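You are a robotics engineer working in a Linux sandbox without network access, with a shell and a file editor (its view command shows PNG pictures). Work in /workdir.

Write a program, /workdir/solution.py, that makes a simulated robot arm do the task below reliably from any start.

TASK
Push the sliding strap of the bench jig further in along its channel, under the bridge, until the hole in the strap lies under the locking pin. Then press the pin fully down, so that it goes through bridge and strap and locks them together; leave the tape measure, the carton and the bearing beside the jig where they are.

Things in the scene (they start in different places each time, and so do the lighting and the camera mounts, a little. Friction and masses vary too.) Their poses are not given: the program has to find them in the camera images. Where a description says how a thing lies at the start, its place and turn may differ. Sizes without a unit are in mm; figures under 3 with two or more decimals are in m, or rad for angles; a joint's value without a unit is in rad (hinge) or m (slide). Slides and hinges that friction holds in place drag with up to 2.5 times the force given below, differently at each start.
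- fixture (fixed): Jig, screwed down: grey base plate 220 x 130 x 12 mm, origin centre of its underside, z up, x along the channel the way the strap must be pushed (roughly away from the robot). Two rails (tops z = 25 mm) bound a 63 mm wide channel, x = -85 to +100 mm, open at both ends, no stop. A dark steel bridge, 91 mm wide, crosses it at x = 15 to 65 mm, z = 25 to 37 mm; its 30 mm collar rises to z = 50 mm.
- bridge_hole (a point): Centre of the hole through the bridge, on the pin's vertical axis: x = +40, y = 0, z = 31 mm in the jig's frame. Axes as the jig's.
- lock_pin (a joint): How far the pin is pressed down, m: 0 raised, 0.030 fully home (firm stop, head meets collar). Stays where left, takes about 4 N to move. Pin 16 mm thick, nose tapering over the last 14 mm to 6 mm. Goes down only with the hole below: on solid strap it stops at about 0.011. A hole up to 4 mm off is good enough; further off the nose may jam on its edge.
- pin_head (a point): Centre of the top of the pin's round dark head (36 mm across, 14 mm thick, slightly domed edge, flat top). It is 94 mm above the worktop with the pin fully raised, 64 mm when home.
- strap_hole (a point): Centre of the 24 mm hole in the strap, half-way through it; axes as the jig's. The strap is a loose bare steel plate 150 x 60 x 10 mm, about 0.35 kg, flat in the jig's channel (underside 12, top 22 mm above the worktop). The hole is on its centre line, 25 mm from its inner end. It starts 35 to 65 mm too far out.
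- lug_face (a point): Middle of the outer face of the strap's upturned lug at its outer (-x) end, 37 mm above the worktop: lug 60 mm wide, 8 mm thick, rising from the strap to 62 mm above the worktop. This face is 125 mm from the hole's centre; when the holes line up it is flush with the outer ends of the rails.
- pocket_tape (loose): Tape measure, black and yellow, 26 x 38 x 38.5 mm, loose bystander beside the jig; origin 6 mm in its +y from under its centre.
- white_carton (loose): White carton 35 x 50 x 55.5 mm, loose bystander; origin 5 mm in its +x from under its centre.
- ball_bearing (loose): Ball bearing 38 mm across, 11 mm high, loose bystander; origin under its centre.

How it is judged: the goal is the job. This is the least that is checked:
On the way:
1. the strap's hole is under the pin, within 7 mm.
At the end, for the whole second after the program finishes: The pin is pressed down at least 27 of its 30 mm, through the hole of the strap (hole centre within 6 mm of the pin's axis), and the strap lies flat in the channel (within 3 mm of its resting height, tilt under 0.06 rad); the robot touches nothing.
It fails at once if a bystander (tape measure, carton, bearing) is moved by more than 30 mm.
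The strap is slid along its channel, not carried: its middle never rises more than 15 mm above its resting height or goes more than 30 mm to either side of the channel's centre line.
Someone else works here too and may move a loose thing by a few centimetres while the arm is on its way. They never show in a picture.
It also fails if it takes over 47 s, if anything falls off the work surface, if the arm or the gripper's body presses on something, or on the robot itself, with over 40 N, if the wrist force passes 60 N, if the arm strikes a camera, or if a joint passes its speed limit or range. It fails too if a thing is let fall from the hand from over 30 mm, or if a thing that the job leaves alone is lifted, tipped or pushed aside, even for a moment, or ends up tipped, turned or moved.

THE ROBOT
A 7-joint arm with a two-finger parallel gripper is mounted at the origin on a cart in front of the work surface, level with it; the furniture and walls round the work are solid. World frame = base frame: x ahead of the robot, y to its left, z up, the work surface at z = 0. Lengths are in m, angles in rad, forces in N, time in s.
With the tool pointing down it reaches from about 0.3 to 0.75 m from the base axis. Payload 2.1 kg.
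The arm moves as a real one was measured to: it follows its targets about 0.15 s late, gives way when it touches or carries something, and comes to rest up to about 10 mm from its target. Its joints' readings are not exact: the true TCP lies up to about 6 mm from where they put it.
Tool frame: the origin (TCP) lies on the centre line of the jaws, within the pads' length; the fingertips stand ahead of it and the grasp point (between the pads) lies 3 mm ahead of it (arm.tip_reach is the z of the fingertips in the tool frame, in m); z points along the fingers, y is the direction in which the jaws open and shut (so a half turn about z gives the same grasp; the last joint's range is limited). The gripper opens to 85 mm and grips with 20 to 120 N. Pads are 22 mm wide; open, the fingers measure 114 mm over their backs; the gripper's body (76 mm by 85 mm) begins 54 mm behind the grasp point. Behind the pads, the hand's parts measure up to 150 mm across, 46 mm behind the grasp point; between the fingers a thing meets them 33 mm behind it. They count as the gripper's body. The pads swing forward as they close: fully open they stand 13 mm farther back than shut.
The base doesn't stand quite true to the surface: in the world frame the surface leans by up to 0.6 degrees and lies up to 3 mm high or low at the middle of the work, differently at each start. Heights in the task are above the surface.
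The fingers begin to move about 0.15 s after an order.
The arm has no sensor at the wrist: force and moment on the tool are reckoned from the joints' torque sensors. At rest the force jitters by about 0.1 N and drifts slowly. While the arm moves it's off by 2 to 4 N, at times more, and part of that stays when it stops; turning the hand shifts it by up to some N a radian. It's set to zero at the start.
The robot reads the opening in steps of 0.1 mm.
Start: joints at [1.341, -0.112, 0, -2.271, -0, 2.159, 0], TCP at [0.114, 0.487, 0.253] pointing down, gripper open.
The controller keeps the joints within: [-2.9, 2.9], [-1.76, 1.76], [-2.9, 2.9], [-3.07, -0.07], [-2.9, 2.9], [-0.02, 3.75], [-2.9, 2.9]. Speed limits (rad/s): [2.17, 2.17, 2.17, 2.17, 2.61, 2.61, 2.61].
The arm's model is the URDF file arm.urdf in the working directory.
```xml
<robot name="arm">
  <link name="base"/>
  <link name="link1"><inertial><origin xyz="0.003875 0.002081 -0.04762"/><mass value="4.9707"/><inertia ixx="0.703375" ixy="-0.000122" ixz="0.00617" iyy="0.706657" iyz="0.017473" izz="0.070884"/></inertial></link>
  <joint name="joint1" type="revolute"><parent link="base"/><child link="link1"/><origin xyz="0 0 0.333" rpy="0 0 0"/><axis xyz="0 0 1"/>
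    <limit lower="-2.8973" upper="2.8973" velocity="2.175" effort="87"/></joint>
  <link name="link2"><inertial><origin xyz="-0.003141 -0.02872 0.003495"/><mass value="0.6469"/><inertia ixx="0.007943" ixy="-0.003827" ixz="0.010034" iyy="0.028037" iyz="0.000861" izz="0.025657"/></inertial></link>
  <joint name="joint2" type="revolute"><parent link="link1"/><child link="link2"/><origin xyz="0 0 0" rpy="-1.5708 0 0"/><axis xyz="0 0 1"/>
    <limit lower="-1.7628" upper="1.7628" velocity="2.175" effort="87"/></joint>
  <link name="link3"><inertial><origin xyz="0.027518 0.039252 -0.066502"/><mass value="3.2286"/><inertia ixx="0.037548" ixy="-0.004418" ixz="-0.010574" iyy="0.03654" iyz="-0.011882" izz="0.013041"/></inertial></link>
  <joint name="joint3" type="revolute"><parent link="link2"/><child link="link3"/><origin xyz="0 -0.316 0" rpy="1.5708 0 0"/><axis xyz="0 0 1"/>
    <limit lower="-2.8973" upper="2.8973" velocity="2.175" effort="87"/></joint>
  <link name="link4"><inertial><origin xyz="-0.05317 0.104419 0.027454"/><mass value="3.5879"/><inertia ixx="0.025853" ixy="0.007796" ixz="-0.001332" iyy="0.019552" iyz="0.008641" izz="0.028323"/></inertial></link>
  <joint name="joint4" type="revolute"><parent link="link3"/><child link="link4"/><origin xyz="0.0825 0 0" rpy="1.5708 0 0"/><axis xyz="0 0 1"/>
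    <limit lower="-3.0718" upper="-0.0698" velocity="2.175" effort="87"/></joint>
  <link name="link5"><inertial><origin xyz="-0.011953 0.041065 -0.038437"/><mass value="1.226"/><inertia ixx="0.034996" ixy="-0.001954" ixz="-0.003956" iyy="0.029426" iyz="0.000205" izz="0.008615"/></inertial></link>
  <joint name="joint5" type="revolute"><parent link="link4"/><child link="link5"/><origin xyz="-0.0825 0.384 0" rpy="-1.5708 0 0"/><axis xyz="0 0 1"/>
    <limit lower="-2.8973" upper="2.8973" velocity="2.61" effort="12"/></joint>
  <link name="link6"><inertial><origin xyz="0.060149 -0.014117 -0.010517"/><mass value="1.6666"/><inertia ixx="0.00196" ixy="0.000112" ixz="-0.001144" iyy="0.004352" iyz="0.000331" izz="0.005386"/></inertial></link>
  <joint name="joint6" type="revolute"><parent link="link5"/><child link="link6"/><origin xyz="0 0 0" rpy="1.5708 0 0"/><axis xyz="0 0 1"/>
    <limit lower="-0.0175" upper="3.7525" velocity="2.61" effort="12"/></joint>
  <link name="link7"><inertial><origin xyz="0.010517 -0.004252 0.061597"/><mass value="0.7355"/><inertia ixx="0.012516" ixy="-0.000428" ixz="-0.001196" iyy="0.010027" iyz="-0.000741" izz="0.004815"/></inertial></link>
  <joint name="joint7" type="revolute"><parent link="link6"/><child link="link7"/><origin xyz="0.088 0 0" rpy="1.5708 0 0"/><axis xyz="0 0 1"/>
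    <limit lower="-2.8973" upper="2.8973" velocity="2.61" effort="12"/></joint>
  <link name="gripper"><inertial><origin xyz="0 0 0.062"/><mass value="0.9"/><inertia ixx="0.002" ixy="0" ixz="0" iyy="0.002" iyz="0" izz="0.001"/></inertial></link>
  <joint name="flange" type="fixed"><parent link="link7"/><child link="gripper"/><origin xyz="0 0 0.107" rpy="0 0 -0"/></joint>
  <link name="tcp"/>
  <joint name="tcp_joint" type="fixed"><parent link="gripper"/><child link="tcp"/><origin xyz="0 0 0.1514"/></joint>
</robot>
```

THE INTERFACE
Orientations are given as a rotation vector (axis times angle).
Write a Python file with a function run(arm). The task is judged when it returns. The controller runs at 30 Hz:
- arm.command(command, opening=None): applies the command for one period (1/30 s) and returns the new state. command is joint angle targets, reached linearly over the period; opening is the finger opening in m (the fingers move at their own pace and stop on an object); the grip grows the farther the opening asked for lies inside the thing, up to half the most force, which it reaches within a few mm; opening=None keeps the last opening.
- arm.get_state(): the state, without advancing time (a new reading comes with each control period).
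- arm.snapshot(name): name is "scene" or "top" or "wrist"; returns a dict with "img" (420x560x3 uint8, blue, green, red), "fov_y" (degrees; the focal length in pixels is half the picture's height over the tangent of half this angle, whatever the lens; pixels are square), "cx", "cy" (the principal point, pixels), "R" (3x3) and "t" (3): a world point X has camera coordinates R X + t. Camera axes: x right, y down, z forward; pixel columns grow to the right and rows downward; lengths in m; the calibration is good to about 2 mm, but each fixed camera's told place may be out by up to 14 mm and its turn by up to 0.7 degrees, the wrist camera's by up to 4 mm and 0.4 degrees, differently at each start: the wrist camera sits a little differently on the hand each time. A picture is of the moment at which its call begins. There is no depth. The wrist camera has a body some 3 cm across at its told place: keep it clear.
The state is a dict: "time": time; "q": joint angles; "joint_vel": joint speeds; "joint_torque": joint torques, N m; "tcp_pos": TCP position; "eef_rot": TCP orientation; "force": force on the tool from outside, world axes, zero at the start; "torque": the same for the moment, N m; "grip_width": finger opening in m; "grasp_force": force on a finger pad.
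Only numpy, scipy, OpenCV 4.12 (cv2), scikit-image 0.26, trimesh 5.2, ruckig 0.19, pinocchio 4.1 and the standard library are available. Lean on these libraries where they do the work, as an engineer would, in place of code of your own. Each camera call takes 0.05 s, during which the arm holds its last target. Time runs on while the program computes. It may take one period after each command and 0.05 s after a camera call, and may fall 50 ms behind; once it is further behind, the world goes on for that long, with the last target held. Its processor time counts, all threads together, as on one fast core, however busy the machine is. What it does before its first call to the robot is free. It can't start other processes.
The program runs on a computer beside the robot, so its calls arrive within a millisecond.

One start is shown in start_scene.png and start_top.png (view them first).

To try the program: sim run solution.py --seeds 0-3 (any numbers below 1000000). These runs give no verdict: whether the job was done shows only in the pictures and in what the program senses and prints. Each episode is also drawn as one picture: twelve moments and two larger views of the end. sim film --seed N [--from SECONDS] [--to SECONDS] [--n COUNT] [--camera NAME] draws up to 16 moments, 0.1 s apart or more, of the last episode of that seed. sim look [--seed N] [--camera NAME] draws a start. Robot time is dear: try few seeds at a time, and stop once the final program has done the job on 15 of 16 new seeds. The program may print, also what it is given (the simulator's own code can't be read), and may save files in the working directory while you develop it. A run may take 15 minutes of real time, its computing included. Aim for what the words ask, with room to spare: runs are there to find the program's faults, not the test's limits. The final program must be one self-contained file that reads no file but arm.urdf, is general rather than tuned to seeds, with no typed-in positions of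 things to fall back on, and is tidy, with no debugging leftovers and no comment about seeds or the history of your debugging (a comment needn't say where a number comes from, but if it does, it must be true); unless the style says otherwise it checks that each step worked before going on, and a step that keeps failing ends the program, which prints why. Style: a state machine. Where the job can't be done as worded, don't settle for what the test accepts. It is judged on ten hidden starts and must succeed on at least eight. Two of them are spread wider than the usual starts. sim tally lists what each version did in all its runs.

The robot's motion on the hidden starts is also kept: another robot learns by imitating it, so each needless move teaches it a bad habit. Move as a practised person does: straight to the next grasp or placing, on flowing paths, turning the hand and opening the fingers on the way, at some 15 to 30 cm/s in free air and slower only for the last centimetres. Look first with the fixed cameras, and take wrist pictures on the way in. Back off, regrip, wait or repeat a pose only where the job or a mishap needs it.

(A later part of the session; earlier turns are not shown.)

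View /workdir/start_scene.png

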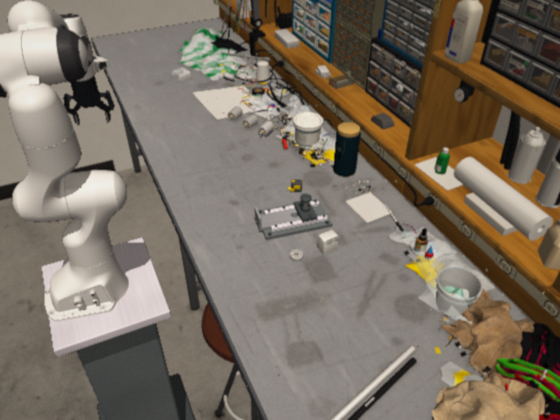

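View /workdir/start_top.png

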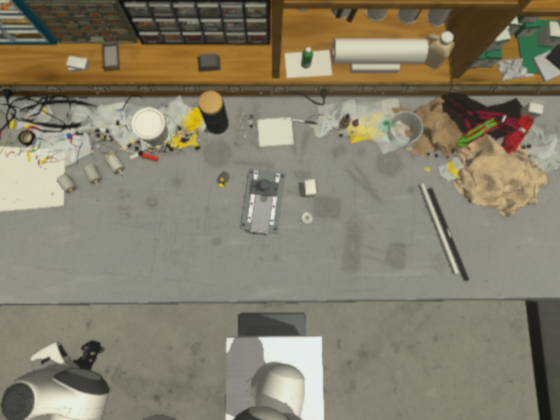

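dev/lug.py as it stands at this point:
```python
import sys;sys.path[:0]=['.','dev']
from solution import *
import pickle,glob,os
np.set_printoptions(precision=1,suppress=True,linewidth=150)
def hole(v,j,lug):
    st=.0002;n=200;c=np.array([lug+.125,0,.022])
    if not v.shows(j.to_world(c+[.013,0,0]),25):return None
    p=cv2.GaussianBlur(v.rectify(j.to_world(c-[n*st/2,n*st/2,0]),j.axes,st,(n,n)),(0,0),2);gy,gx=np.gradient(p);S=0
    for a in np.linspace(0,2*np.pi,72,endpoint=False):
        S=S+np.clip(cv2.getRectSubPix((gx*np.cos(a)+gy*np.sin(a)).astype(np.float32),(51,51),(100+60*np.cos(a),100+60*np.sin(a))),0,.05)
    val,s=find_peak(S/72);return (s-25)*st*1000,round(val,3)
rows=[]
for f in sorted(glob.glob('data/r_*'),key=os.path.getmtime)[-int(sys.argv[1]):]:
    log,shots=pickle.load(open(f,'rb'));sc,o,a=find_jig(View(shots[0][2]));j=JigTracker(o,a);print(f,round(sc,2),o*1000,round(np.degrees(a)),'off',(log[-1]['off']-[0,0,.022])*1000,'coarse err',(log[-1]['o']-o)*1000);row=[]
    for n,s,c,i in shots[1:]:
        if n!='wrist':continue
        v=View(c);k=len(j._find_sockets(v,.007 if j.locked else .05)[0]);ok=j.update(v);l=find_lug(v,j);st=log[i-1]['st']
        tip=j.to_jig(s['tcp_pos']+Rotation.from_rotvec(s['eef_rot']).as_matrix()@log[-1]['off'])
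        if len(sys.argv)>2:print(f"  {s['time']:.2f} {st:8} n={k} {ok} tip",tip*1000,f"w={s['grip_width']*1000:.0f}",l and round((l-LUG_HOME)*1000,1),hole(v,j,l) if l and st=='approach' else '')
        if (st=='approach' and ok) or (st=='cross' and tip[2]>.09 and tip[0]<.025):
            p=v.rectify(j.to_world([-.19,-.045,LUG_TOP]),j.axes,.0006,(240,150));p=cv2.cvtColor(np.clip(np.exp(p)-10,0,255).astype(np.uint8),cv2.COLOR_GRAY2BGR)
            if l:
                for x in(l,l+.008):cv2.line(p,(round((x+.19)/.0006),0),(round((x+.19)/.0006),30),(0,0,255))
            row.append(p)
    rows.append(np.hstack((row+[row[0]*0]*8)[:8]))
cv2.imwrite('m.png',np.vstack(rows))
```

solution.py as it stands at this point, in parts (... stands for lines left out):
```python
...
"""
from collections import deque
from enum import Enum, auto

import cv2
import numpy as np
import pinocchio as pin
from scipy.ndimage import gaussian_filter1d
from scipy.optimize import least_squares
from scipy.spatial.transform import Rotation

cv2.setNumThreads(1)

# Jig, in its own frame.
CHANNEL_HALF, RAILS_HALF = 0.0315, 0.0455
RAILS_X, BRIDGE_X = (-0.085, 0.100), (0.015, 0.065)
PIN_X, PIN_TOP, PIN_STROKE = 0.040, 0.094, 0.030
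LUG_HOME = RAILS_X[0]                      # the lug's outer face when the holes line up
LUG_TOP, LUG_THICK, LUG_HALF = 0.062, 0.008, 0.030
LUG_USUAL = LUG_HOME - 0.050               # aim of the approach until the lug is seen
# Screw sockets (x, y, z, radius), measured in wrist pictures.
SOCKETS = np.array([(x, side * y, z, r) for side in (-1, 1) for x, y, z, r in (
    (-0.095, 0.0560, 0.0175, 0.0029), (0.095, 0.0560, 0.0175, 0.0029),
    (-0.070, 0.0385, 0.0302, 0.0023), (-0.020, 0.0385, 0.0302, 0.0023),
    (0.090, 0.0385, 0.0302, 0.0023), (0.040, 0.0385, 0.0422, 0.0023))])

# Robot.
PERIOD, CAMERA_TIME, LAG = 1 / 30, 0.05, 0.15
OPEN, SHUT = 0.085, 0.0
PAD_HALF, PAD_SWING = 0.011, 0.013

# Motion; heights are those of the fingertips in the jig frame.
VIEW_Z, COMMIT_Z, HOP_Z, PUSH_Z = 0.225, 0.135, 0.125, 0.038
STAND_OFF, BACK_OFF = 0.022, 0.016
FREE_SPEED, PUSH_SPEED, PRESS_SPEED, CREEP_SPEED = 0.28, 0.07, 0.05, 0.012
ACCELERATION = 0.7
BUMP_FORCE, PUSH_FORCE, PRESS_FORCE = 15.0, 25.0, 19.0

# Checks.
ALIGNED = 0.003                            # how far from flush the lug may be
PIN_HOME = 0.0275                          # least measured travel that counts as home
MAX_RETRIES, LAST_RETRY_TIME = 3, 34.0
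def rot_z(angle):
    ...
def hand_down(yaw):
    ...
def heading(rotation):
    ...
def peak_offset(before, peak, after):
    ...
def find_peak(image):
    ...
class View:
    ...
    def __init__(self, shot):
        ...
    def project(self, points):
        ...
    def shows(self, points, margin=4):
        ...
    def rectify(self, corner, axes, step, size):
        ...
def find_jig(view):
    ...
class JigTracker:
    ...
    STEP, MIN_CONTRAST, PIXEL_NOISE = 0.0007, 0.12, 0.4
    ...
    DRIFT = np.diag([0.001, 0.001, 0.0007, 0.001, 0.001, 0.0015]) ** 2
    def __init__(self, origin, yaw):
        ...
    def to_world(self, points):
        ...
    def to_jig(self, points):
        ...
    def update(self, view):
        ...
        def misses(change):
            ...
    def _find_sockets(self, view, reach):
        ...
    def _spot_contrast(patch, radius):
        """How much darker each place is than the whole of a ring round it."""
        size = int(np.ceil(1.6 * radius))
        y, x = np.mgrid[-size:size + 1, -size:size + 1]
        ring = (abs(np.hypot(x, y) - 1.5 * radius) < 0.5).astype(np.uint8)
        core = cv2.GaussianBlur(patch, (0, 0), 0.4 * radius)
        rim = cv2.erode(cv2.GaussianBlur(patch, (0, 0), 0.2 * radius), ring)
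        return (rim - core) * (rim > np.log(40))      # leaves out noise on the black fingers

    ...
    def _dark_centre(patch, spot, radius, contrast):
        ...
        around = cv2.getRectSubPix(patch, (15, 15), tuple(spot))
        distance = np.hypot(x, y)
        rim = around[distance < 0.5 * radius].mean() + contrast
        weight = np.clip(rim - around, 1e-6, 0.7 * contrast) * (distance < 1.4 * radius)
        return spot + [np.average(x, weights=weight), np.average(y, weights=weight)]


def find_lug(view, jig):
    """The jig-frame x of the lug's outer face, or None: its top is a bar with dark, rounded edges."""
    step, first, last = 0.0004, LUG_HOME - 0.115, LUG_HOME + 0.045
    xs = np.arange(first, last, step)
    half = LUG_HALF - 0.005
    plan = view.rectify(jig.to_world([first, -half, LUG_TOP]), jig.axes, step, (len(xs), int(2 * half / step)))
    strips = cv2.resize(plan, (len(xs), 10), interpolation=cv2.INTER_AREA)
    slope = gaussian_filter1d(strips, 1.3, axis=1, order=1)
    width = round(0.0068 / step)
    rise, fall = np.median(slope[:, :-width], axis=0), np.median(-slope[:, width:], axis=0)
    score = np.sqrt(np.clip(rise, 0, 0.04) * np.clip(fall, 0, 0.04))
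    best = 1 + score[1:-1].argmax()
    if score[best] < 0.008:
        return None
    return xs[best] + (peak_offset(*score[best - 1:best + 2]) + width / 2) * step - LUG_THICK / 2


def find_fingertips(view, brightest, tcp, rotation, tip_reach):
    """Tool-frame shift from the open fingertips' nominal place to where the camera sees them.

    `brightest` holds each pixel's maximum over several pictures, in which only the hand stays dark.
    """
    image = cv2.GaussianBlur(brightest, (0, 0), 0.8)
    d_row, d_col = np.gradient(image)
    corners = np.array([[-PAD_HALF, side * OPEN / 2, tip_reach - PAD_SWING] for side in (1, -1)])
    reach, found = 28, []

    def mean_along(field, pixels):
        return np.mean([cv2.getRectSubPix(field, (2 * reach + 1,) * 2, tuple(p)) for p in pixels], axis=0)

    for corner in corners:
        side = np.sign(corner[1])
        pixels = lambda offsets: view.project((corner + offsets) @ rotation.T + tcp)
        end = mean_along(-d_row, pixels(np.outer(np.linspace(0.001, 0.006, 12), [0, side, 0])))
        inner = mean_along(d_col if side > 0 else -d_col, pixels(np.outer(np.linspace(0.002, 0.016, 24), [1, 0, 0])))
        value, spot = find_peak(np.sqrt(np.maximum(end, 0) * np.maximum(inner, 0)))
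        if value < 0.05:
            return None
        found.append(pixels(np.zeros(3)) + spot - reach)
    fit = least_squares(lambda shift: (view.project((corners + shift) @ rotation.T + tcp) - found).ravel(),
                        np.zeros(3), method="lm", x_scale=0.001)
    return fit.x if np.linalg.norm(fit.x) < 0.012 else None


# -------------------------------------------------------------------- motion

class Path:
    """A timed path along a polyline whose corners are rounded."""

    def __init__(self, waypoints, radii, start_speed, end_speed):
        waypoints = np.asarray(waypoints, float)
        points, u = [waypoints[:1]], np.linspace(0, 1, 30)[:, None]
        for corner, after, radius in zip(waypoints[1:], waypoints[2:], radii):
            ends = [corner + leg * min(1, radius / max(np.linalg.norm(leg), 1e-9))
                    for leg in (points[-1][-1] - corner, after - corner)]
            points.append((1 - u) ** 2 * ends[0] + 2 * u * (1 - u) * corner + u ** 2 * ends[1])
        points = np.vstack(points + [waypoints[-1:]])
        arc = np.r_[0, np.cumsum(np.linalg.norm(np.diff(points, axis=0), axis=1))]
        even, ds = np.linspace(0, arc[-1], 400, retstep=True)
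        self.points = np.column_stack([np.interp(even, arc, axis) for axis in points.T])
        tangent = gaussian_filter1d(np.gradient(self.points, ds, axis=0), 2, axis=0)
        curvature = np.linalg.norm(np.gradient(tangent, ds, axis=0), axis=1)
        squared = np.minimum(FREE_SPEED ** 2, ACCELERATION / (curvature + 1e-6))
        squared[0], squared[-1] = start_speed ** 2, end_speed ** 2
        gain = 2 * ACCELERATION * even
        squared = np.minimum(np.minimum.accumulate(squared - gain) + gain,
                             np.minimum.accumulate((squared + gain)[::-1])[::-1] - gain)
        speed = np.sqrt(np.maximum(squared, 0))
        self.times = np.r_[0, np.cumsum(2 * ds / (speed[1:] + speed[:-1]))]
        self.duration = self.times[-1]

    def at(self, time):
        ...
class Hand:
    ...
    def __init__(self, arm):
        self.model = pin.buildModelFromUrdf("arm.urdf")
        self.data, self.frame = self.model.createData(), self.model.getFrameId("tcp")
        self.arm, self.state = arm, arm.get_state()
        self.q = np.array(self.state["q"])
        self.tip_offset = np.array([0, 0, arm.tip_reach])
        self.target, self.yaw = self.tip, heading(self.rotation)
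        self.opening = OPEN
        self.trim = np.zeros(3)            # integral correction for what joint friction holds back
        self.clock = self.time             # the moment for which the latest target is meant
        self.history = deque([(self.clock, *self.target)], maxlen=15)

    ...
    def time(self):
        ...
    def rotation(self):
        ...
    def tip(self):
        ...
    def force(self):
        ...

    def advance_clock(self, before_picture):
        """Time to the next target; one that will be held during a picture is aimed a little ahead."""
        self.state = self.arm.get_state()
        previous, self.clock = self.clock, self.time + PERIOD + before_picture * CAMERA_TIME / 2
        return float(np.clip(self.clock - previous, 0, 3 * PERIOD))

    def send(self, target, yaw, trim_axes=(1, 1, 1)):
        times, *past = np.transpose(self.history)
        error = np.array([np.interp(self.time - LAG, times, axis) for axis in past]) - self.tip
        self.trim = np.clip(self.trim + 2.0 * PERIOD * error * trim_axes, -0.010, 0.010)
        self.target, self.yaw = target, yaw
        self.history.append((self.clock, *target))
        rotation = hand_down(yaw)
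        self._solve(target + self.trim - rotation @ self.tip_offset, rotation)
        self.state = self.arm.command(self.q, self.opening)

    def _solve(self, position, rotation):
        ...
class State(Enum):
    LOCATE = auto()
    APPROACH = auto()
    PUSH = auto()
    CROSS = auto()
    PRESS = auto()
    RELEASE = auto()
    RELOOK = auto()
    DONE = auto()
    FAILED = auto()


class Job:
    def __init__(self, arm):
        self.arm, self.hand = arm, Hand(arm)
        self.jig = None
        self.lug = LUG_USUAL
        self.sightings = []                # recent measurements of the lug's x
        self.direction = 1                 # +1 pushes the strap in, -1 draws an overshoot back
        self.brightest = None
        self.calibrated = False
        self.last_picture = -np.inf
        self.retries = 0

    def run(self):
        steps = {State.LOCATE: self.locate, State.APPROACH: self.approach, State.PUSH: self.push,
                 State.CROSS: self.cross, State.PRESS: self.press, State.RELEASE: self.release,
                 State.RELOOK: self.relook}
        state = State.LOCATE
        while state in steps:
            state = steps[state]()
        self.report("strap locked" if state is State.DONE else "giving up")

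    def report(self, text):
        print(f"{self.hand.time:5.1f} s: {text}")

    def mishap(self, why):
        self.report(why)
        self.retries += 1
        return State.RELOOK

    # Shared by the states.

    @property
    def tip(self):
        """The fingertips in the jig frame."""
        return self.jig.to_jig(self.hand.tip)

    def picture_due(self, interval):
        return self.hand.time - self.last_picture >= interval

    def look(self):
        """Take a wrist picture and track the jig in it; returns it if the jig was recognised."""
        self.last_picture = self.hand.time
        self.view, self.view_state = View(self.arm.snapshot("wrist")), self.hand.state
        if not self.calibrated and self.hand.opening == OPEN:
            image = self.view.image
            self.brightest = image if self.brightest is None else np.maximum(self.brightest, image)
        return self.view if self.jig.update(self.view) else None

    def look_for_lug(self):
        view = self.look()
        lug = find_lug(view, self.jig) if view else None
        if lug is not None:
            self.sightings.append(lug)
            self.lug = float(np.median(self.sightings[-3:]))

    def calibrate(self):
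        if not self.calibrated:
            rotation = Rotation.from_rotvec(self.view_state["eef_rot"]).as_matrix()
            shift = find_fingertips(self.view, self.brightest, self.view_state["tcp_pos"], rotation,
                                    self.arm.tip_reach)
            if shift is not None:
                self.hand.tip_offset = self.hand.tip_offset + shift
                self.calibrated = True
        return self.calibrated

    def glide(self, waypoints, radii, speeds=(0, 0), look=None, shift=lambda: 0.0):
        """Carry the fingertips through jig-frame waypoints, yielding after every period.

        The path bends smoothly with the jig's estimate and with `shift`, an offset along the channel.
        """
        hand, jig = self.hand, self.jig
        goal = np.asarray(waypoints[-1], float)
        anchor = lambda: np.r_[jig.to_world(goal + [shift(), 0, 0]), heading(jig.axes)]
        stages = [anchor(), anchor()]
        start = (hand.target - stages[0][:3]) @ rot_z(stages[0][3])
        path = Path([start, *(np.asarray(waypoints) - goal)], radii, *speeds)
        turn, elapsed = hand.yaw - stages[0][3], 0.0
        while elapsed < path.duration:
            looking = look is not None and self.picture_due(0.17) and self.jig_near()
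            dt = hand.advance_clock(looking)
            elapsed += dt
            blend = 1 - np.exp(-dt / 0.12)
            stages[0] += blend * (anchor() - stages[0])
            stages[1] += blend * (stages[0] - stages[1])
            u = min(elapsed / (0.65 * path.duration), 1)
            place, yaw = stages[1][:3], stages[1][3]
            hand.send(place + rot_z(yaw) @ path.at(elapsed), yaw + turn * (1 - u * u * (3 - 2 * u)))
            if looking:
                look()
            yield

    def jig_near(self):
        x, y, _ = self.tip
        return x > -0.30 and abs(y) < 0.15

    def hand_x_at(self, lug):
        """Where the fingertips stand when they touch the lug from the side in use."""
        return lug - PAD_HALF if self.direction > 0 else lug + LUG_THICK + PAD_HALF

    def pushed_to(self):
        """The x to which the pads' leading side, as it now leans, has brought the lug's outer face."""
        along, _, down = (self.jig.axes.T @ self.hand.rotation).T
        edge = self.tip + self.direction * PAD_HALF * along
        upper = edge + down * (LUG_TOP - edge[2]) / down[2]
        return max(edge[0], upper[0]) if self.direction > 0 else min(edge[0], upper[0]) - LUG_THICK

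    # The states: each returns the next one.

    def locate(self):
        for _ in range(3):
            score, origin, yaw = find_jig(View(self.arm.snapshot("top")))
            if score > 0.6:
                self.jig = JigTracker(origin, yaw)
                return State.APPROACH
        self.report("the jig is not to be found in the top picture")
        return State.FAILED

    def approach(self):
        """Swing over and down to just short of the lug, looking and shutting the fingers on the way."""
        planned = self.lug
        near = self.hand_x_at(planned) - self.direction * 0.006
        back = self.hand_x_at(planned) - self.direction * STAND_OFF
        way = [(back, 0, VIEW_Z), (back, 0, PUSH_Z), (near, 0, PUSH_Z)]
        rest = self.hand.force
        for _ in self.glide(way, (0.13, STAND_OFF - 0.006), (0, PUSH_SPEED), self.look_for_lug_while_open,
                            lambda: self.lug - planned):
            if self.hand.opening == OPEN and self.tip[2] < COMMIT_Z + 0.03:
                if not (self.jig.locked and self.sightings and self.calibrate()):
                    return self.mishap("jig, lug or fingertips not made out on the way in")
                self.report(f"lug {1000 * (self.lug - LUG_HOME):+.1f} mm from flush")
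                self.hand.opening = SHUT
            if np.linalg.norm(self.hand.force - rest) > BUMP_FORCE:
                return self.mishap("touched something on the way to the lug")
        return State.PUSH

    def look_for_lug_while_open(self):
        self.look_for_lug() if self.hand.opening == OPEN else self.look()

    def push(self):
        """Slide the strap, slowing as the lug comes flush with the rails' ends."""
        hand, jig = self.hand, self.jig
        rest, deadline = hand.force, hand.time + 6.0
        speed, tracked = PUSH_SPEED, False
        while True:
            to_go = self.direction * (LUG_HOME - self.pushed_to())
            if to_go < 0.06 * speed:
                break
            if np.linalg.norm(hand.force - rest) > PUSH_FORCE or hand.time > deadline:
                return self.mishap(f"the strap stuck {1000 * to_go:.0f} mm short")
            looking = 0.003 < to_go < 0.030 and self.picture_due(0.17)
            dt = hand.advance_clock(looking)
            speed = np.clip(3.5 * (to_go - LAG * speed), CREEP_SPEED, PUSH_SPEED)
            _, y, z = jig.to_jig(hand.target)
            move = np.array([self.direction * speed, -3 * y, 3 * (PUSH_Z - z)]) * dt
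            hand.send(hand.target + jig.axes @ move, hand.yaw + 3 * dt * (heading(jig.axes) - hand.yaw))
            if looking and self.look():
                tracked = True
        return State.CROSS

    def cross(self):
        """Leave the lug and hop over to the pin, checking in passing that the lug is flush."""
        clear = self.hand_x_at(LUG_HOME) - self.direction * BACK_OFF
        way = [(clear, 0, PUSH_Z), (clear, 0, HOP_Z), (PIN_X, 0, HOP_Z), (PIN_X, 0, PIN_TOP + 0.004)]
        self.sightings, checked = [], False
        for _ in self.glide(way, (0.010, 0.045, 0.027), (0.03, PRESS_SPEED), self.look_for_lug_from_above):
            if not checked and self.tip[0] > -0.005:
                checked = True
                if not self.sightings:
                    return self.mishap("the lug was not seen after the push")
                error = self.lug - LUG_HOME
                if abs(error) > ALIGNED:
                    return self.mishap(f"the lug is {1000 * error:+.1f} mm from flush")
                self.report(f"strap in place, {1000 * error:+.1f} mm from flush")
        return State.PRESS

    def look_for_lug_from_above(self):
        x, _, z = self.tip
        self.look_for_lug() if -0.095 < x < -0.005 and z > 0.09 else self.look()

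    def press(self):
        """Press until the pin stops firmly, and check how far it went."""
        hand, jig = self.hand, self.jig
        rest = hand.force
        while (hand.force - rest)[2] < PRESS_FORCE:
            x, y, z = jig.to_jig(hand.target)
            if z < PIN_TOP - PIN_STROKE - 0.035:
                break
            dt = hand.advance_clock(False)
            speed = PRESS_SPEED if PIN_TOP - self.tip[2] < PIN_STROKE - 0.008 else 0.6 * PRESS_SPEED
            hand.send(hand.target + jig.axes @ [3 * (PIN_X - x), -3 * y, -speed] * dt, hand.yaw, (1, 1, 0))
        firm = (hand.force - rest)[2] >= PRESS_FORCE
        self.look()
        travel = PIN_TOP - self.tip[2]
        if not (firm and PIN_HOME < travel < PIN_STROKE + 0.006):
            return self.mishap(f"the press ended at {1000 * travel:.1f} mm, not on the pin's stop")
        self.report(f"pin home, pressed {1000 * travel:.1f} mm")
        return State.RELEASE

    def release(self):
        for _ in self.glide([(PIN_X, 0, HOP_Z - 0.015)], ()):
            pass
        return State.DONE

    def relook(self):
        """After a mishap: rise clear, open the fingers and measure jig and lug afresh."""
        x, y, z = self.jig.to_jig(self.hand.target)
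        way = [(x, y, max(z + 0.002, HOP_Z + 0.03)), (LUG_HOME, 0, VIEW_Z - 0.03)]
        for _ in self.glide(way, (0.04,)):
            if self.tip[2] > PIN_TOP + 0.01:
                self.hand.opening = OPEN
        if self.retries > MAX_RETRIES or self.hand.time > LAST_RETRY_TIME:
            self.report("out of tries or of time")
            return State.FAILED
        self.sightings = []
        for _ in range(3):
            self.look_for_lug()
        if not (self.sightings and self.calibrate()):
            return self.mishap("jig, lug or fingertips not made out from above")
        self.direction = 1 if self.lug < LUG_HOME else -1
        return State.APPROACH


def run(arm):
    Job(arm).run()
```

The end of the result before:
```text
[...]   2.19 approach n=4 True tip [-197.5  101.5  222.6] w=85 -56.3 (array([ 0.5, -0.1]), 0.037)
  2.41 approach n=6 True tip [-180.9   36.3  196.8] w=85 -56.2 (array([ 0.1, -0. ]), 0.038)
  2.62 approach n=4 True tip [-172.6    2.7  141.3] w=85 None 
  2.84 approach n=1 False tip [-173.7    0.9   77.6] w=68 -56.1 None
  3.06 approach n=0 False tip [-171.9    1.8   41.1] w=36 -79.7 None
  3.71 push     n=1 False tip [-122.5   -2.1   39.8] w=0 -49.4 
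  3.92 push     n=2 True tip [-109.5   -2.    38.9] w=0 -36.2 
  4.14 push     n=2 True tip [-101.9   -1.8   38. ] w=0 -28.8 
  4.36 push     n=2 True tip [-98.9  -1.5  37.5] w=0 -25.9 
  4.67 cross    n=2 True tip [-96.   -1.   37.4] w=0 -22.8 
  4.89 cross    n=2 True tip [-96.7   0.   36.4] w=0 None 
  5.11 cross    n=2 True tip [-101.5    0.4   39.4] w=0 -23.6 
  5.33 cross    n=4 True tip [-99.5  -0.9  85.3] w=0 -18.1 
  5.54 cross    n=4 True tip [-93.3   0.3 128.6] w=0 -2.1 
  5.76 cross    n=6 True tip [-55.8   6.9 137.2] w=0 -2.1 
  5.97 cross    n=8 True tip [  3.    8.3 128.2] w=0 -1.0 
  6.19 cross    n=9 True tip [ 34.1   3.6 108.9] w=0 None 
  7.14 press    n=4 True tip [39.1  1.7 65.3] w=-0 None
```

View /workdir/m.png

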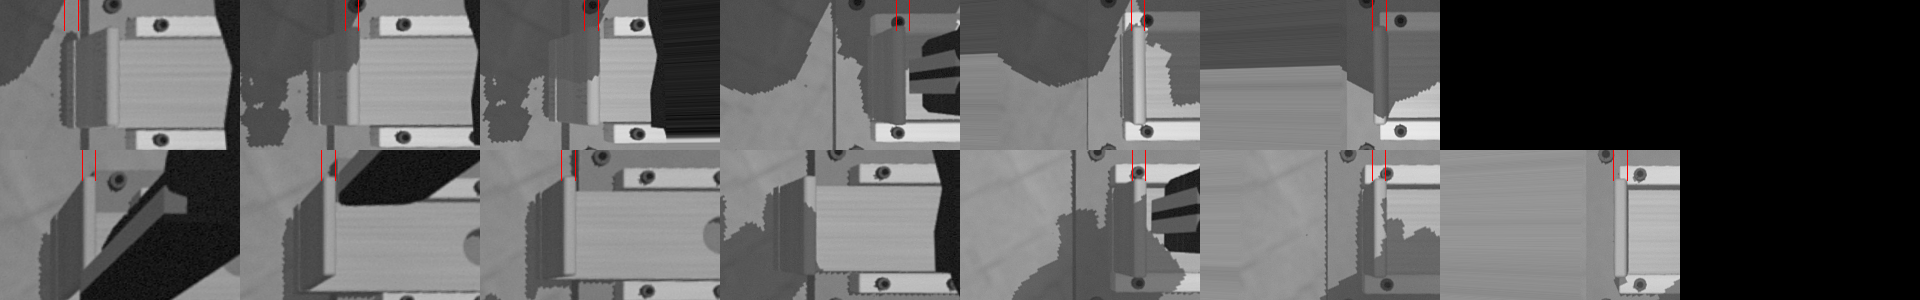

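```bash
cd /workdir; cat > dev/prof.py <<'E'
import sys;sys.path[:0]=['.','dev']
from solution import *
import pickle,glob,os
T=[]
for f,L in zip(sorted(glob.glob('data/r_*'),key=os.path.getmtime),(-.0422,-.056)):
    log,shots=pickle.load(open(f,'rb'));sc,o,a=find_jig(View(shots[0][2]));j=JigTracker(o,a)
    for n,s,c,i in shots[1:]:
        v=View(c);ok=j.update(v);st=log[i-1]['st'];tip=j.to_jig(s['tcp_pos']+Rotation.from_rotvec(s['eef_rot']).as_matrix()@log[-1]['off'])
        if (st=='approach' and ok) or (st=='cross' and tip[2]>.09 and -.08<tip[0]<.025):
            l=LUG_HOME+(L if st=='approach' else 0)
            p=v.rectify(j.to_world([l-.035,-.04,LUG_TOP]),j.axes,.00016,(375,500));p=cv2.cvtColor(np.clip((p-4.1)*200,0,255).astype(np.uint8),cv2.COLOR_GRAY2BGR)
            for x in(.035,.043):cv2.line(p,(round(x/.00016),0),(round(x/.00016),70),(0,0,255))
            T.append(p)
T+=[T[0]*0]*(-len(T)%5)
cv2.imwrite('m.png',np.vstack([np.hstack(T[i:i+5]) for i in range(0,len(T),5)]))
E
python dev/prof.py
```

View /workdir/m.png

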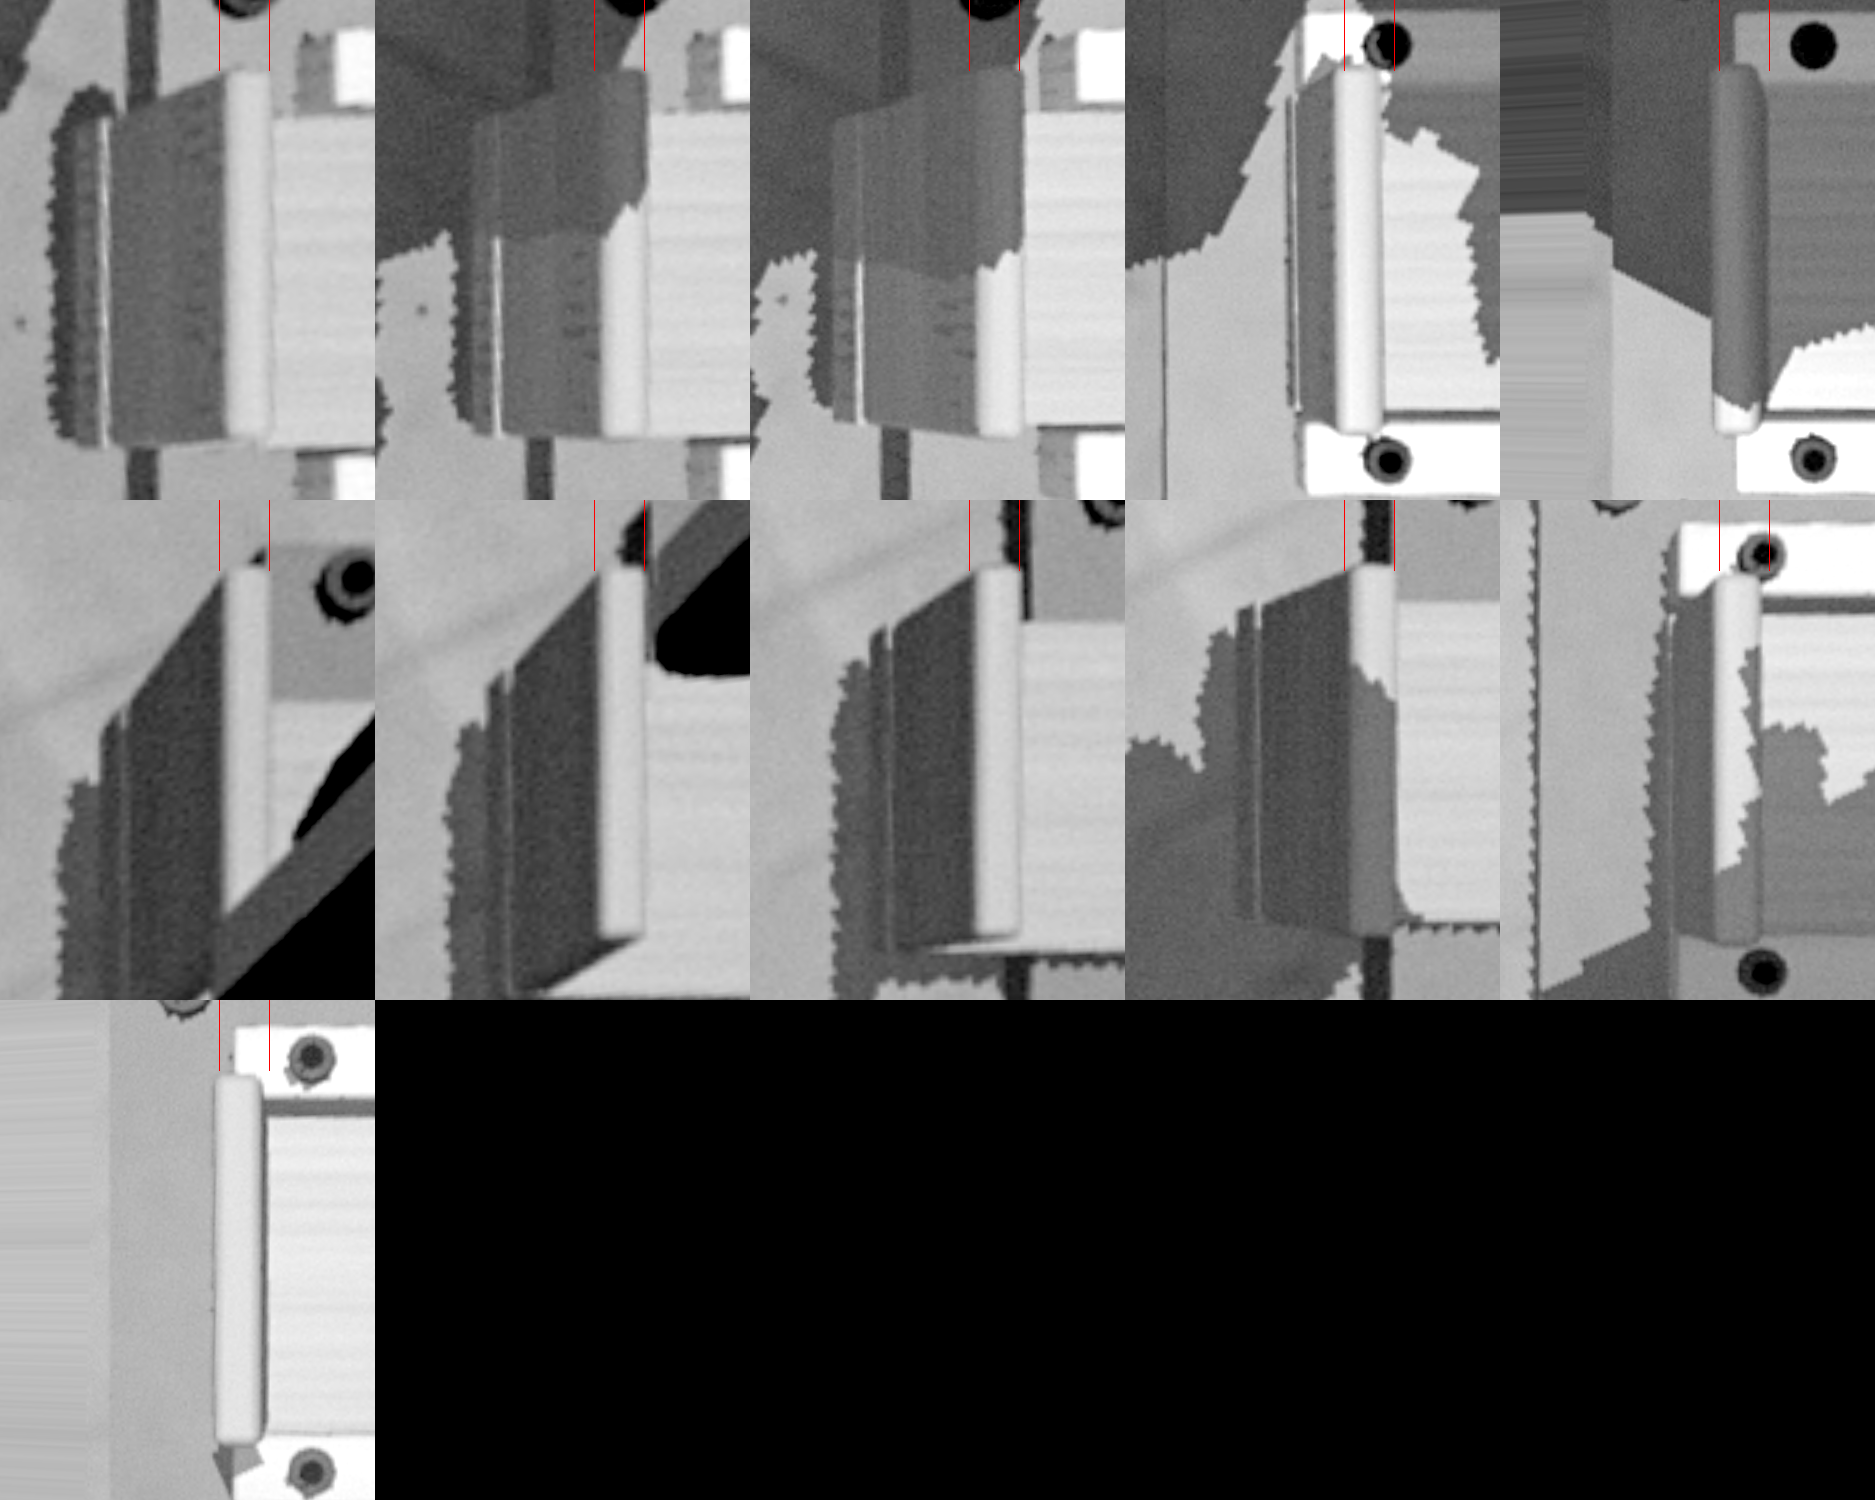

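```bash
cd /workdir; python - <<'E'
s=open('solution.py').read()
def rep(a,b):
    global s
    assert s.count(a)==1,a
    s=s.replace(a,b)
def between(a,b,new):
    global s
    i=s.index(a);j=s.index(b,i);s=s[:i]+new+s[j:]
between("def find_lug","def find_fingertips",'''class LugFinder:
    """The jig-frame x of the lug's outer face, from its straight edges, pooled over pictures."""

    STEP, MEMORY, MIN_LEAD = 0.0004, 0.6, 0.35
    PLACES = np.arange(LUG_HOME - 0.115, LUG_HOME + 0.045, STEP)

    def __init__(self):
        self.scores = np.zeros(len(self.PLACES))

    def add(self, view, jig):
        front = self._edges(view, jig, 0.0006, LUG_TOP - 0.001)
        back = self._edges(view, jig, LUG_THICK - 0.0003, LUG_TOP - 0.001)
        foot = abs(self._edges(view, jig, 0, STRAP_Z[0]))
        seam = np.maximum(-self._edges(view, jig, 0, STRAP_Z[1] - 0.0005, order=2), 0)
        face_shows = jig.to_jig(-view.R.T @ view.t)[0] < self.PLACES - 0.015
        # The top is mostly brighter than what lies beside it, but shadows can reverse that.
        top = np.maximum(front, -0.7 * front) + np.maximum(-back, 0.7 * back)
        score = (top + face_shows * (0.6 * foot + 0.8 * seam)).mean(axis=0)
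        self.scores = self.MEMORY * self.scores + gaussian_filter1d(score, 1.0)

    def result(self):
        """The best place, or None while it does not stand out from all others."""
        best = 1 + self.scores[1:-1].argmax()
        rival = self.scores[abs(self.PLACES - self.PLACES[best]) > 0.004].max()
        if self.scores[best] - rival < self.MIN_LEAD:
            return None
        return self.PLACES[best] + peak_offset(*self.scores[best - 1:best + 2]) * self.STEP

    def _edges(self, view, jig, dx, z, order=1):
        """Brightness slope (or bend) along x in ten strips, scaled so that any clear edge peaks near 1."""
        half = LUG_HALF - 0.004
        plan = view.rectify(jig.to_world([self.PLACES[0] + dx, -half, z]), jig.axes, self.STEP,
                            (len(self.PLACES), int(2 * half / self.STEP)))
        strips = cv2.resize(plan, (len(self.PLACES), 10), interpolation=cv2.INTER_AREA)
        change = gaussian_filter1d(strips, 1.4, axis=1, order=order)
        clear_of_hand = minimum_filter1d(strips, 13, axis=1) > BLACK
        return clear_of_hand * change / (maximum_filter1d(abs(change), 13, axis=1) + 0.005 / order)


''')
rep("import gaussian_filter1d","import gaussian_filter1d, maximum_filter1d, minimum_filter1d")
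rep("LUG_USUAL = LUG_HOME - 0.050 ","STRAP_Z = (0.012, 0.022)\nLUG_USUAL = LUG_HOME - 0.040 ")
rep("(rim > np.log(40))      # leaves out noise on the black fingers","(rim > BLACK)")
rep("PAD_HALF, PAD_SWING = 0.011, 0.013\n","PAD_HALF, PAD_SWING = 0.011, 0.013\nBLACK = np.log(42)                         # log brightness below which a pixel may be the hand\n")
between("VIEW_Z, COMMIT_Z","def rot_z",'''VIEW_Z, SHUT_Z, COMMIT_Z, HOP_Z, PUSH_Z = 0.225, 0.185, 0.135, 0.122, 0.038
STAND_OFF, BACK_OFF = 0.022, 0.020
FREE_SPEED, HOP_SPEED, PUSH_SPEED, PRESS_SPEED, CREEP_SPEED = 0.26, 0.19, 0.07, 0.055, 0.014
ACCELERATION, BRAKING = 0.7, 0.3
BUMP_FORCE, PUSH_FORCE, PRESS_FORCE = 15.0, 25.0, 18.0
PICTURE_INTERVAL = 0.17

# Checks.
ALIGNED = 0.0035                           # how far from flush the lug may be
PIN_HOME = 0.027                           # least measured travel that counts as home
MAX_RETRIES, LAST_RETRY_TIME = 3, 34.0


''')
rep("radii, start_speed, end_speed):","radii, start_speed, top_speed, end_speed):")
rep("np.minimum(FREE_SPEED ** 2,","np.minimum(top_speed ** 2,")
between("        gain = 2 * ACC","        speed = np.sqrt",'''        gain, loss = 2 * ACCELERATION * even, 2 * BRAKING * even
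        squared = np.minimum(np.minimum.accumulate(squared - gain) + gain,
                             np.minimum.accumulate((squared + loss)[::-1])[::-1] - loss)
''')
rep("def send(self, target, yaw, trim_axes=(1, 1, 1)):","def send(self, target, yaw):")
rep("        self.trim = np.clip(self.trim + 2.0 * PERIOD * error * trim_axes, -0.010, 0.010)\n","        if self.trimming:\n            self.trim = np.clip(self.trim + 2.0 * PERIOD * error, -0.010, 0.010)\n")
rep("holds back\n","holds back\n        self.trimming = True\n")
between("class Job:","def run(arm)",'''class Job:
    def __init__(self, arm):
        self.arm, self.hand = arm, Hand(arm)
        self.jig = None
        self.lug_finder, self.lug, self.lug_seen = LugFinder(), LUG_USUAL, False
        self.direction = 1                 # +1 pushes the strap in, -1 draws an overshoot back
        self.fingertips = FingertipFinder(arm.tip_reach)
        self.calibrated = False
        self.last_picture = -np.inf
        self.retries = 0

    def run(self):
        steps = {State.LOCATE: self.locate, State.APPROACH: self.approach, State.PUSH: self.push,
                 State.CROSS: self.cross, State.PRESS: self.press, State.RELEASE: self.release,
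                 State.RELOOK: self.relook}
        state = State.LOCATE
        while state in steps:
            state = steps[state]()
        self.report("strap locked" if state is State.DONE else "job not done")

    def report(self, text):
        print(f"{self.hand.time:5.1f} s: {text}")

    def mishap(self, why):
        self.report(why)
        self.retries += 1
        return State.RELOOK

    # Looking.

    @property
    def tip(self):
        """The fingertips in the jig frame."""
        return self.jig.to_jig(self.hand.tip)

    def picture_due(self):
        return self.hand.time - self.last_picture >= PICTURE_INTERVAL

    def look(self, for_lug=False):
        """Take a wrist picture and bring the estimates up to date with it."""
        state = self.arm.get_state()
        view, self.last_picture = View(self.arm.snapshot("wrist")), state["time"]
        if not self.calibrated and state["grip_width"] > OPEN - 0.001:
            self.fingertips.add(view, state)
        self.jig.update(view)
        if for_lug and self.jig.locked:
            self.lug_finder.add(view, self.jig)
            lug = self.lug_finder.result()
            if lug is not None:
                self.lug, self.lug_seen = lug, True

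    def forget_lug(self):
        self.lug_finder, self.lug_seen = LugFinder(), False

    def calibrate(self):
        """Put the hand's fingertips where the wrist camera sees them; True once that is done."""
        if not self.calibrated:
            shift = self.fingertips.result()
            if shift is not None:
                self.hand.tip_offset = self.hand.tip_offset + shift
                self.calibrated = True
        return self.calibrated

    # Moving.

    def glide(self, waypoints, radii, speeds, worth_looking=lambda: False, shift=lambda: 0.0):
        """Carry the fingertips through jig-frame waypoints at (start, top, end) speeds.

        Yields after every period, True when it is time for a picture. The path bends smoothly
        with the jig's estimate and with `shift`, an offset along the channel.
        """
        hand, jig = self.hand, self.jig
        goal = np.asarray(waypoints[-1], float)

        def anchor():
            return np.r_[jig.to_world(goal + [shift(), 0, 0]), heading(jig.axes)]

        eased, smooth = anchor(), anchor()
        start = (hand.target - smooth[:3]) @ rot_z(smooth[3])
        path = Path([start, *(np.asarray(waypoints) - goal)], radii, *speeds)
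        turn, elapsed = hand.yaw - smooth[3], 0.0
        while elapsed < path.duration:
            looking = self.picture_due() and worth_looking()
            dt = hand.advance_clock(looking)
            elapsed += dt
            blend = 1 - np.exp(-dt / 0.13)
            eased += blend * (anchor() - eased)
            smooth += blend * (eased - smooth)
            u = min(elapsed / (0.65 * path.duration), 1)
            hand.send(smooth[:3] + rot_z(smooth[3]) @ path.at(elapsed),
                      smooth[3] + turn * (1 - u * u * (3 - 2 * u)))
            yield looking

    def touching_x(self, lug):
        """Where the fingertips stand when they touch the lug from the side in use."""
        return lug - PAD_HALF if self.direction > 0 else lug + LUG_THICK + PAD_HALF

    def pushed_to(self):
        """The x to which the pads' leading side, as it now leans, has brought the lug's outer face."""
        along, _, down = (self.jig.axes.T @ self.hand.rotation).T
        edge = self.tip + self.direction * PAD_HALF * along
        upper = edge + down * (LUG_TOP - edge[2]) / down[2]
        return max(edge[0], upper[0]) if self.direction > 0 else min(edge[0], upper[0]) - LUG_THICK

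    # The states: each returns the next one.

    def locate(self):
        """Find the jig with the top camera."""
        for _ in range(3):
            score, origin, yaw = find_jig(View(self.arm.snapshot("top")))
            if score > 0.6:
                self.jig = JigTracker(origin, yaw)
                self.look()
                return State.APPROACH
        self.report("the jig is not to be found in the top picture")
        return State.FAILED

    def approach(self):
        """Swing over and down to just short of the lug, looking and shutting the fingers on the way."""
        hand, planned = self.hand, self.lug
        back, near = self.touching_x(planned) - self.direction * np.array([STAND_OFF, 0.006])
        way = [(back, 0, min(VIEW_Z, self.tip[2])), (back, 0, PUSH_Z), (near, 0, PUSH_Z)]

        def jig_in_view():
            x, y, _ = self.tip
            return x > -0.29 and abs(y) < 0.15 and hand.state["grip_width"] > 0.05

        for looking in self.glide(way, (0.12, STAND_OFF - 0.006), (0, FREE_SPEED, PUSH_SPEED),
                                  jig_in_view, lambda: self.lug - planned):
            if looking:
                self.look(for_lug=True)
            if hand.opening == OPEN and self.tip[2] < SHUT_Z:
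                if self.lug_seen and self.calibrate():
                    hand.opening = SHUT
                elif self.tip[2] < COMMIT_Z:
                    return self.mishap("jig, lug or fingertips not made out on the way in")
            if np.linalg.norm(hand.force) > BUMP_FORCE:
                return self.mishap("touched something on the way to the lug")
        self.report(f"at the lug, which is {1000 * (self.lug - LUG_HOME):+.1f} mm from flush")
        return State.PUSH

    def push(self):
        """Slide the strap, slowing as the lug comes flush with the rails' ends."""
        hand, jig = self.hand, self.jig
        speed, deadline = PUSH_SPEED, hand.time + 6.0
        while (to_go := self.direction * (LUG_HOME - self.pushed_to())) > 0:
            if np.linalg.norm(hand.force) > PUSH_FORCE or hand.time > deadline:
                return self.mishap(f"the strap stuck {1000 * to_go:.0f} mm short")
            looking = 0.003 < to_go < 0.022 and self.picture_due()
            dt = hand.advance_clock(looking)
            speed = np.clip(3.5 * (to_go - LAG * speed), CREEP_SPEED, PUSH_SPEED)
            _, y, z = jig.to_jig(hand.target)
            velocity = jig.axes @ [self.direction * speed, -3 * y, 3 * (PUSH_Z - z)]
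            hand.send(hand.target + velocity * dt, hand.yaw + 3 * dt * (heading(jig.axes) - hand.yaw))
            if looking:
                self.look()
        return State.CROSS

    def cross(self):
        """Leave the lug and hop over to the pin, checking in passing that the lug is flush."""
        way, radii = [(PIN_X, 0, HOP_Z), (PIN_X, 0, PIN_TOP + 0.004)], [0.024]
        if self.tip[2] < HOP_Z:
            clear = self.touching_x(LUG_HOME) - self.direction * BACK_OFF
            way, radii = [(clear, 0, PUSH_Z), (clear, 0, HOP_Z), *way], [0.010, 0.045, *radii]
        self.hand.opening = SHUT
        self.forget_lug()
        checked = False
        for looking in self.glide(way, radii, (0.04, HOP_SPEED, PRESS_SPEED),
                                  lambda: self.tip[0] > LUG_HOME + 0.005 and self.tip[2] > PIN_TOP):
            if looking:
                self.look(for_lug=not checked)
            if not checked and self.tip[0] > BRIDGE_X[0]:
                checked, error = True, self.lug - LUG_HOME
                if not self.lug_seen:
                    self.report("no clear view of the lug; the pin's travel will tell if the holes line up")
                elif abs(error) > ALIGNED:
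                    return self.mishap(f"the lug is {1000 * error:+.1f} mm from flush")
                else:
                    self.report(f"strap in place, {1000 * error:+.1f} mm from flush")
        return State.PRESS

    def press(self):
        """Press until the pin stops firmly, and check how far it went."""
        hand, jig = self.hand, self.jig
        hand.trimming = False
        rest, firm_periods = hand.force[2], 0
        while firm_periods < 3:
            x, y, z = jig.to_jig(hand.target)
            if z < PIN_TOP - PIN_STROKE - 0.045:
                return self.mishap("the fingers met no firm stop")
            dt = hand.advance_clock(False)
            speed = PRESS_SPEED if PIN_TOP - self.tip[2] < PIN_STROKE - 0.010 else 0.6 * PRESS_SPEED
            hand.send(hand.target + jig.axes @ [3 * (PIN_X - x), -3 * y, -speed] * dt, hand.yaw)
            firm_periods = firm_periods + 1 if hand.force[2] - rest > PRESS_FORCE else 0
        self.look()
        travel = PIN_TOP - self.tip[2]
        if not PIN_HOME < travel < PIN_STROKE + 0.006:
            return self.mishap(f"the press ended after {1000 * travel:.1f} mm, not on the pin's stop")
        self.report(f"pin home, pressed {1000 * travel:.1f} mm")
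        return State.RELEASE

    def release(self):
        """Lift the fingers off the pin."""
        for _ in self.glide([(PIN_X, 0, PIN_TOP + 0.010)], (), (0.04, HOP_SPEED, 0)):
            pass
        if self.tip[2] < PIN_TOP - PIN_STROKE + 0.010:
            self.report("the fingers did not come clear of the pin")
            return State.FAILED
        return State.DONE

    def relook(self):
        """After a mishap: rise clear, open the fingers and measure jig and lug afresh."""
        hand = self.hand
        x, y, z = self.jig.to_jig(hand.target)
        way = [(x, y, max(z + 0.002, HOP_Z + 0.03)), (LUG_HOME - 0.02, 0, VIEW_Z - 0.025)]
        for _ in self.glide(way, (0.04,), (0, FREE_SPEED, 0)):
            if self.tip[2] > PIN_TOP + 0.01:
                hand.opening, hand.trimming = OPEN, True
        if self.retries > MAX_RETRIES or hand.time > LAST_RETRY_TIME:
            self.report("out of tries or out of time")
            return State.FAILED
        self.forget_lug()
        for _ in range(3):
            self.look(for_lug=True)
        if not (self.lug_seen and self.calibrate()):
            return self.mishap("jig, lug or fingertips not made out from above")
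        self.direction = 1 if self.lug < LUG_HOME else -1
        return State.CROSS if abs(self.lug - LUG_HOME) < ALIGNED / 2 else State.APPROACH


''')
between("def find_fingertips","# -------------------------------------------------------------------- motion",'''class FingertipFinder:
    """Where the wrist camera sees the open fingertips, which shows how it really sits on the hand."""

    REACH = 32                             # pixels

    def __init__(self, tip_reach):
        self.corners = np.array([[-PAD_HALF, side * OPEN / 2, tip_reach - PAD_SWING] for side in (1, -1)])
        self.brightest = self.view = self.state = None

    def add(self, view, state):
        """Keep each pixel's maximum over the pictures, in which only the hand stays dark."""
        self.brightest = view.image if self.brightest is None else np.maximum(self.brightest, view.image)
        self.view, self.state = view, state

    def result(self):
        """The tool-frame shift of the fingertips from their nominal place, or None."""
        if self.brightest is None:
            return None
        d_row, d_col = np.gradient(cv2.GaussianBlur(self.brightest, (0, 0), 0.8))
        found = []
        for corner, outward, inward_slope in zip(self.corners, (1, -1), (d_col, -d_col)):
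            end = self._mean_along(-d_row, corner + np.outer(np.linspace(0.001, 0.006, 12), [0, outward, 0]))
            inner = self._mean_along(inward_slope, corner + np.outer(np.linspace(0.002, 0.016, 24), [1, 0, 0]))
            value, spot = find_peak(np.sqrt(np.maximum(end, 0) * np.maximum(inner, 0)))
            if value < 0.05:
                return None
            found.append(self._pixels(corner) + spot - self.REACH)
        fit = least_squares(lambda shift: (self._pixels(self.corners + shift) - found).ravel(),
                            np.zeros(3), method="lm", x_scale=0.001)
        return fit.x if np.linalg.norm(fit.x) < 0.012 else None

    def _pixels(self, tool_points):
        return self.view.project(Rotation.from_rotvec(self.state["eef_rot"]).apply(tool_points)
                                 + self.state["tcp_pos"])

    def _mean_along(self, field, tool_points):
        """The mean of an image over the points' pixels, for every shift within reach."""
        size = (2 * self.REACH + 1,) * 2
        return np.mean([cv2.getRectSubPix(field, size, tuple(p)) for p in self._pixels(tool_points)], axis=0)


''')
open('solution.py','w').write(s)
s=open('dev/lug.py').read()
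s=s.replace("ok=j.update(v);l=find_lug(v,j);st=log[i-1]['st']","ok=j.update(v);st=log[i-1]['st'] if i else 'locate'")
s=s.replace("        if len(sys.argv)>2:print(","""        if st!=prev:F=LugFinder()
        prev=st;l=None;txt=''
        if j.locked and (st in('approach','relook') or (st=='cross' and tip[2]>.094 and -.08<tip[0]<.02)):
            F.add(v,j);l=F.result();G=LugFinder();G.add(v,j)
            for A in(G,F):
                b=A.scores.argmax();txt+=f" [{(A.PLACES[b]-LUG_HOME)*1000:.1f} {A.scores[b]:.2f} lead {A.scores[b]-A.scores[abs(A.PLACES-A.PLACES[b])>.004].max():.2f}]"
        if len(sys.argv)>2 and (txt or len(sys.argv)>3):print(""").replace("else '')","else '',txt)").replace(";row=[]",";row=[];prev=0").replace("if (st=='approach' and ok) or (st=='cross' and tip[2]>.09 and tip[0]<.025):","if txt:")
open('dev/lug.py','w').write(s)
E
python dev/lug.py 2 v
```

```text
data/r_+0.02835.pkl 0.94 [670.9 -42.9   0. ] -30 off [ 5.4 -1.8 -2.1] coarse err [-0.8 -4.   6.2]
  2.37 approach n=4 True tip [-224.7   29.8  205.9] w=85 -40.1 None  [-40.2 1.79 lead 0.56] [-40.2 1.79 lead 0.56]
  2.58 approach n=4 True tip [-185.4   14.4  165.9] w=85 -40.1 None  [-40.2 1.68 lead 0.41] [-40.2 2.76 lead 0.97]
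  2.80 approach n=4 True tip [-175.2    4.4  111.2] w=84 -40.1 None  [-40.2 1.70 lead 0.63] [-40.2 3.35 lead 1.30]
  3.02 approach n=0 False tip [-178.1    1.5   58.6] w=54 -40.2 None  [-73.0 1.14 lead 0.09] [-40.2 2.81 lead 0.80]
  5.67 cross    n=6 True tip [-55.6  -2.7 137.2] w=0 -1.2   [-1.4 2.02 lead 0.83] [-1.4 2.02 lead 0.83]
  5.88 cross    n=8 True tip [  4.1  -2.7 128.6] w=0 -1.6   [-1.8 1.03 lead 0.18] [-1.4 2.12 lead 0.66]
data/r_+0.03031.pkl 0.91 [618.  98.   0.] 27 off [ 4.8  2.  -1.5] coarse err [ 20.7 -20.8   2.7]
  1.98 approach n=4 True tip [-213.5  161.1  227.7] w=85 -55.0 (array([-0.3,  0.4]), 0.025)  [-55.0 2.02 lead 0.80] [-55.0 2.02 lead 0.80]
  2.19 approach n=4 True tip [-197.5  101.5  222.6] w=85 -54.9 (array([-0.8, -0.1]), 0.037)  [-55.0 1.98 lead 0.78] [-55.0 3.19 lead 1.26]
  2.41 approach n=6 True tip [-180.9   36.3  196.8] w=85 -54.8 (array([-1.2, -0. ]), 0.039)  [-54.6 2.03 lead 0.73] [-55.0 3.92 lead 1.46]
  2.62 approach n=4 True tip [-172.6    2.7  141.3] w=85 -54.8 None  [-54.6 2.09 lead 0.95] [-54.6 4.43 lead 1.89]
  2.84 approach n=1 False tip [-173.7    0.9   77.6] w=68 -54.5 None  [-54.2 2.01 lead 0.88] [-54.6 4.35 lead 1.96]
  3.06 approach n=0 False tip [-171.9    1.8   41.1] w=36 -54.4 None  [-78.2 0.90 lead 0.02] [-54.2 2.98 lead 0.94]
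  5.76 cross    n=6 True tip [-55.8   6.9 137.2] w=0 -1.0   [-1.0 1.71 lead 0.60] [-1.0 1.71 lead 0.60]
  5.97 cross    n=8 True tip [  3.    8.3 128.2] w=0 -1.0   [-1.0 1.24 lead 0.44] [-1.0 2.27 lead 1.01]
```

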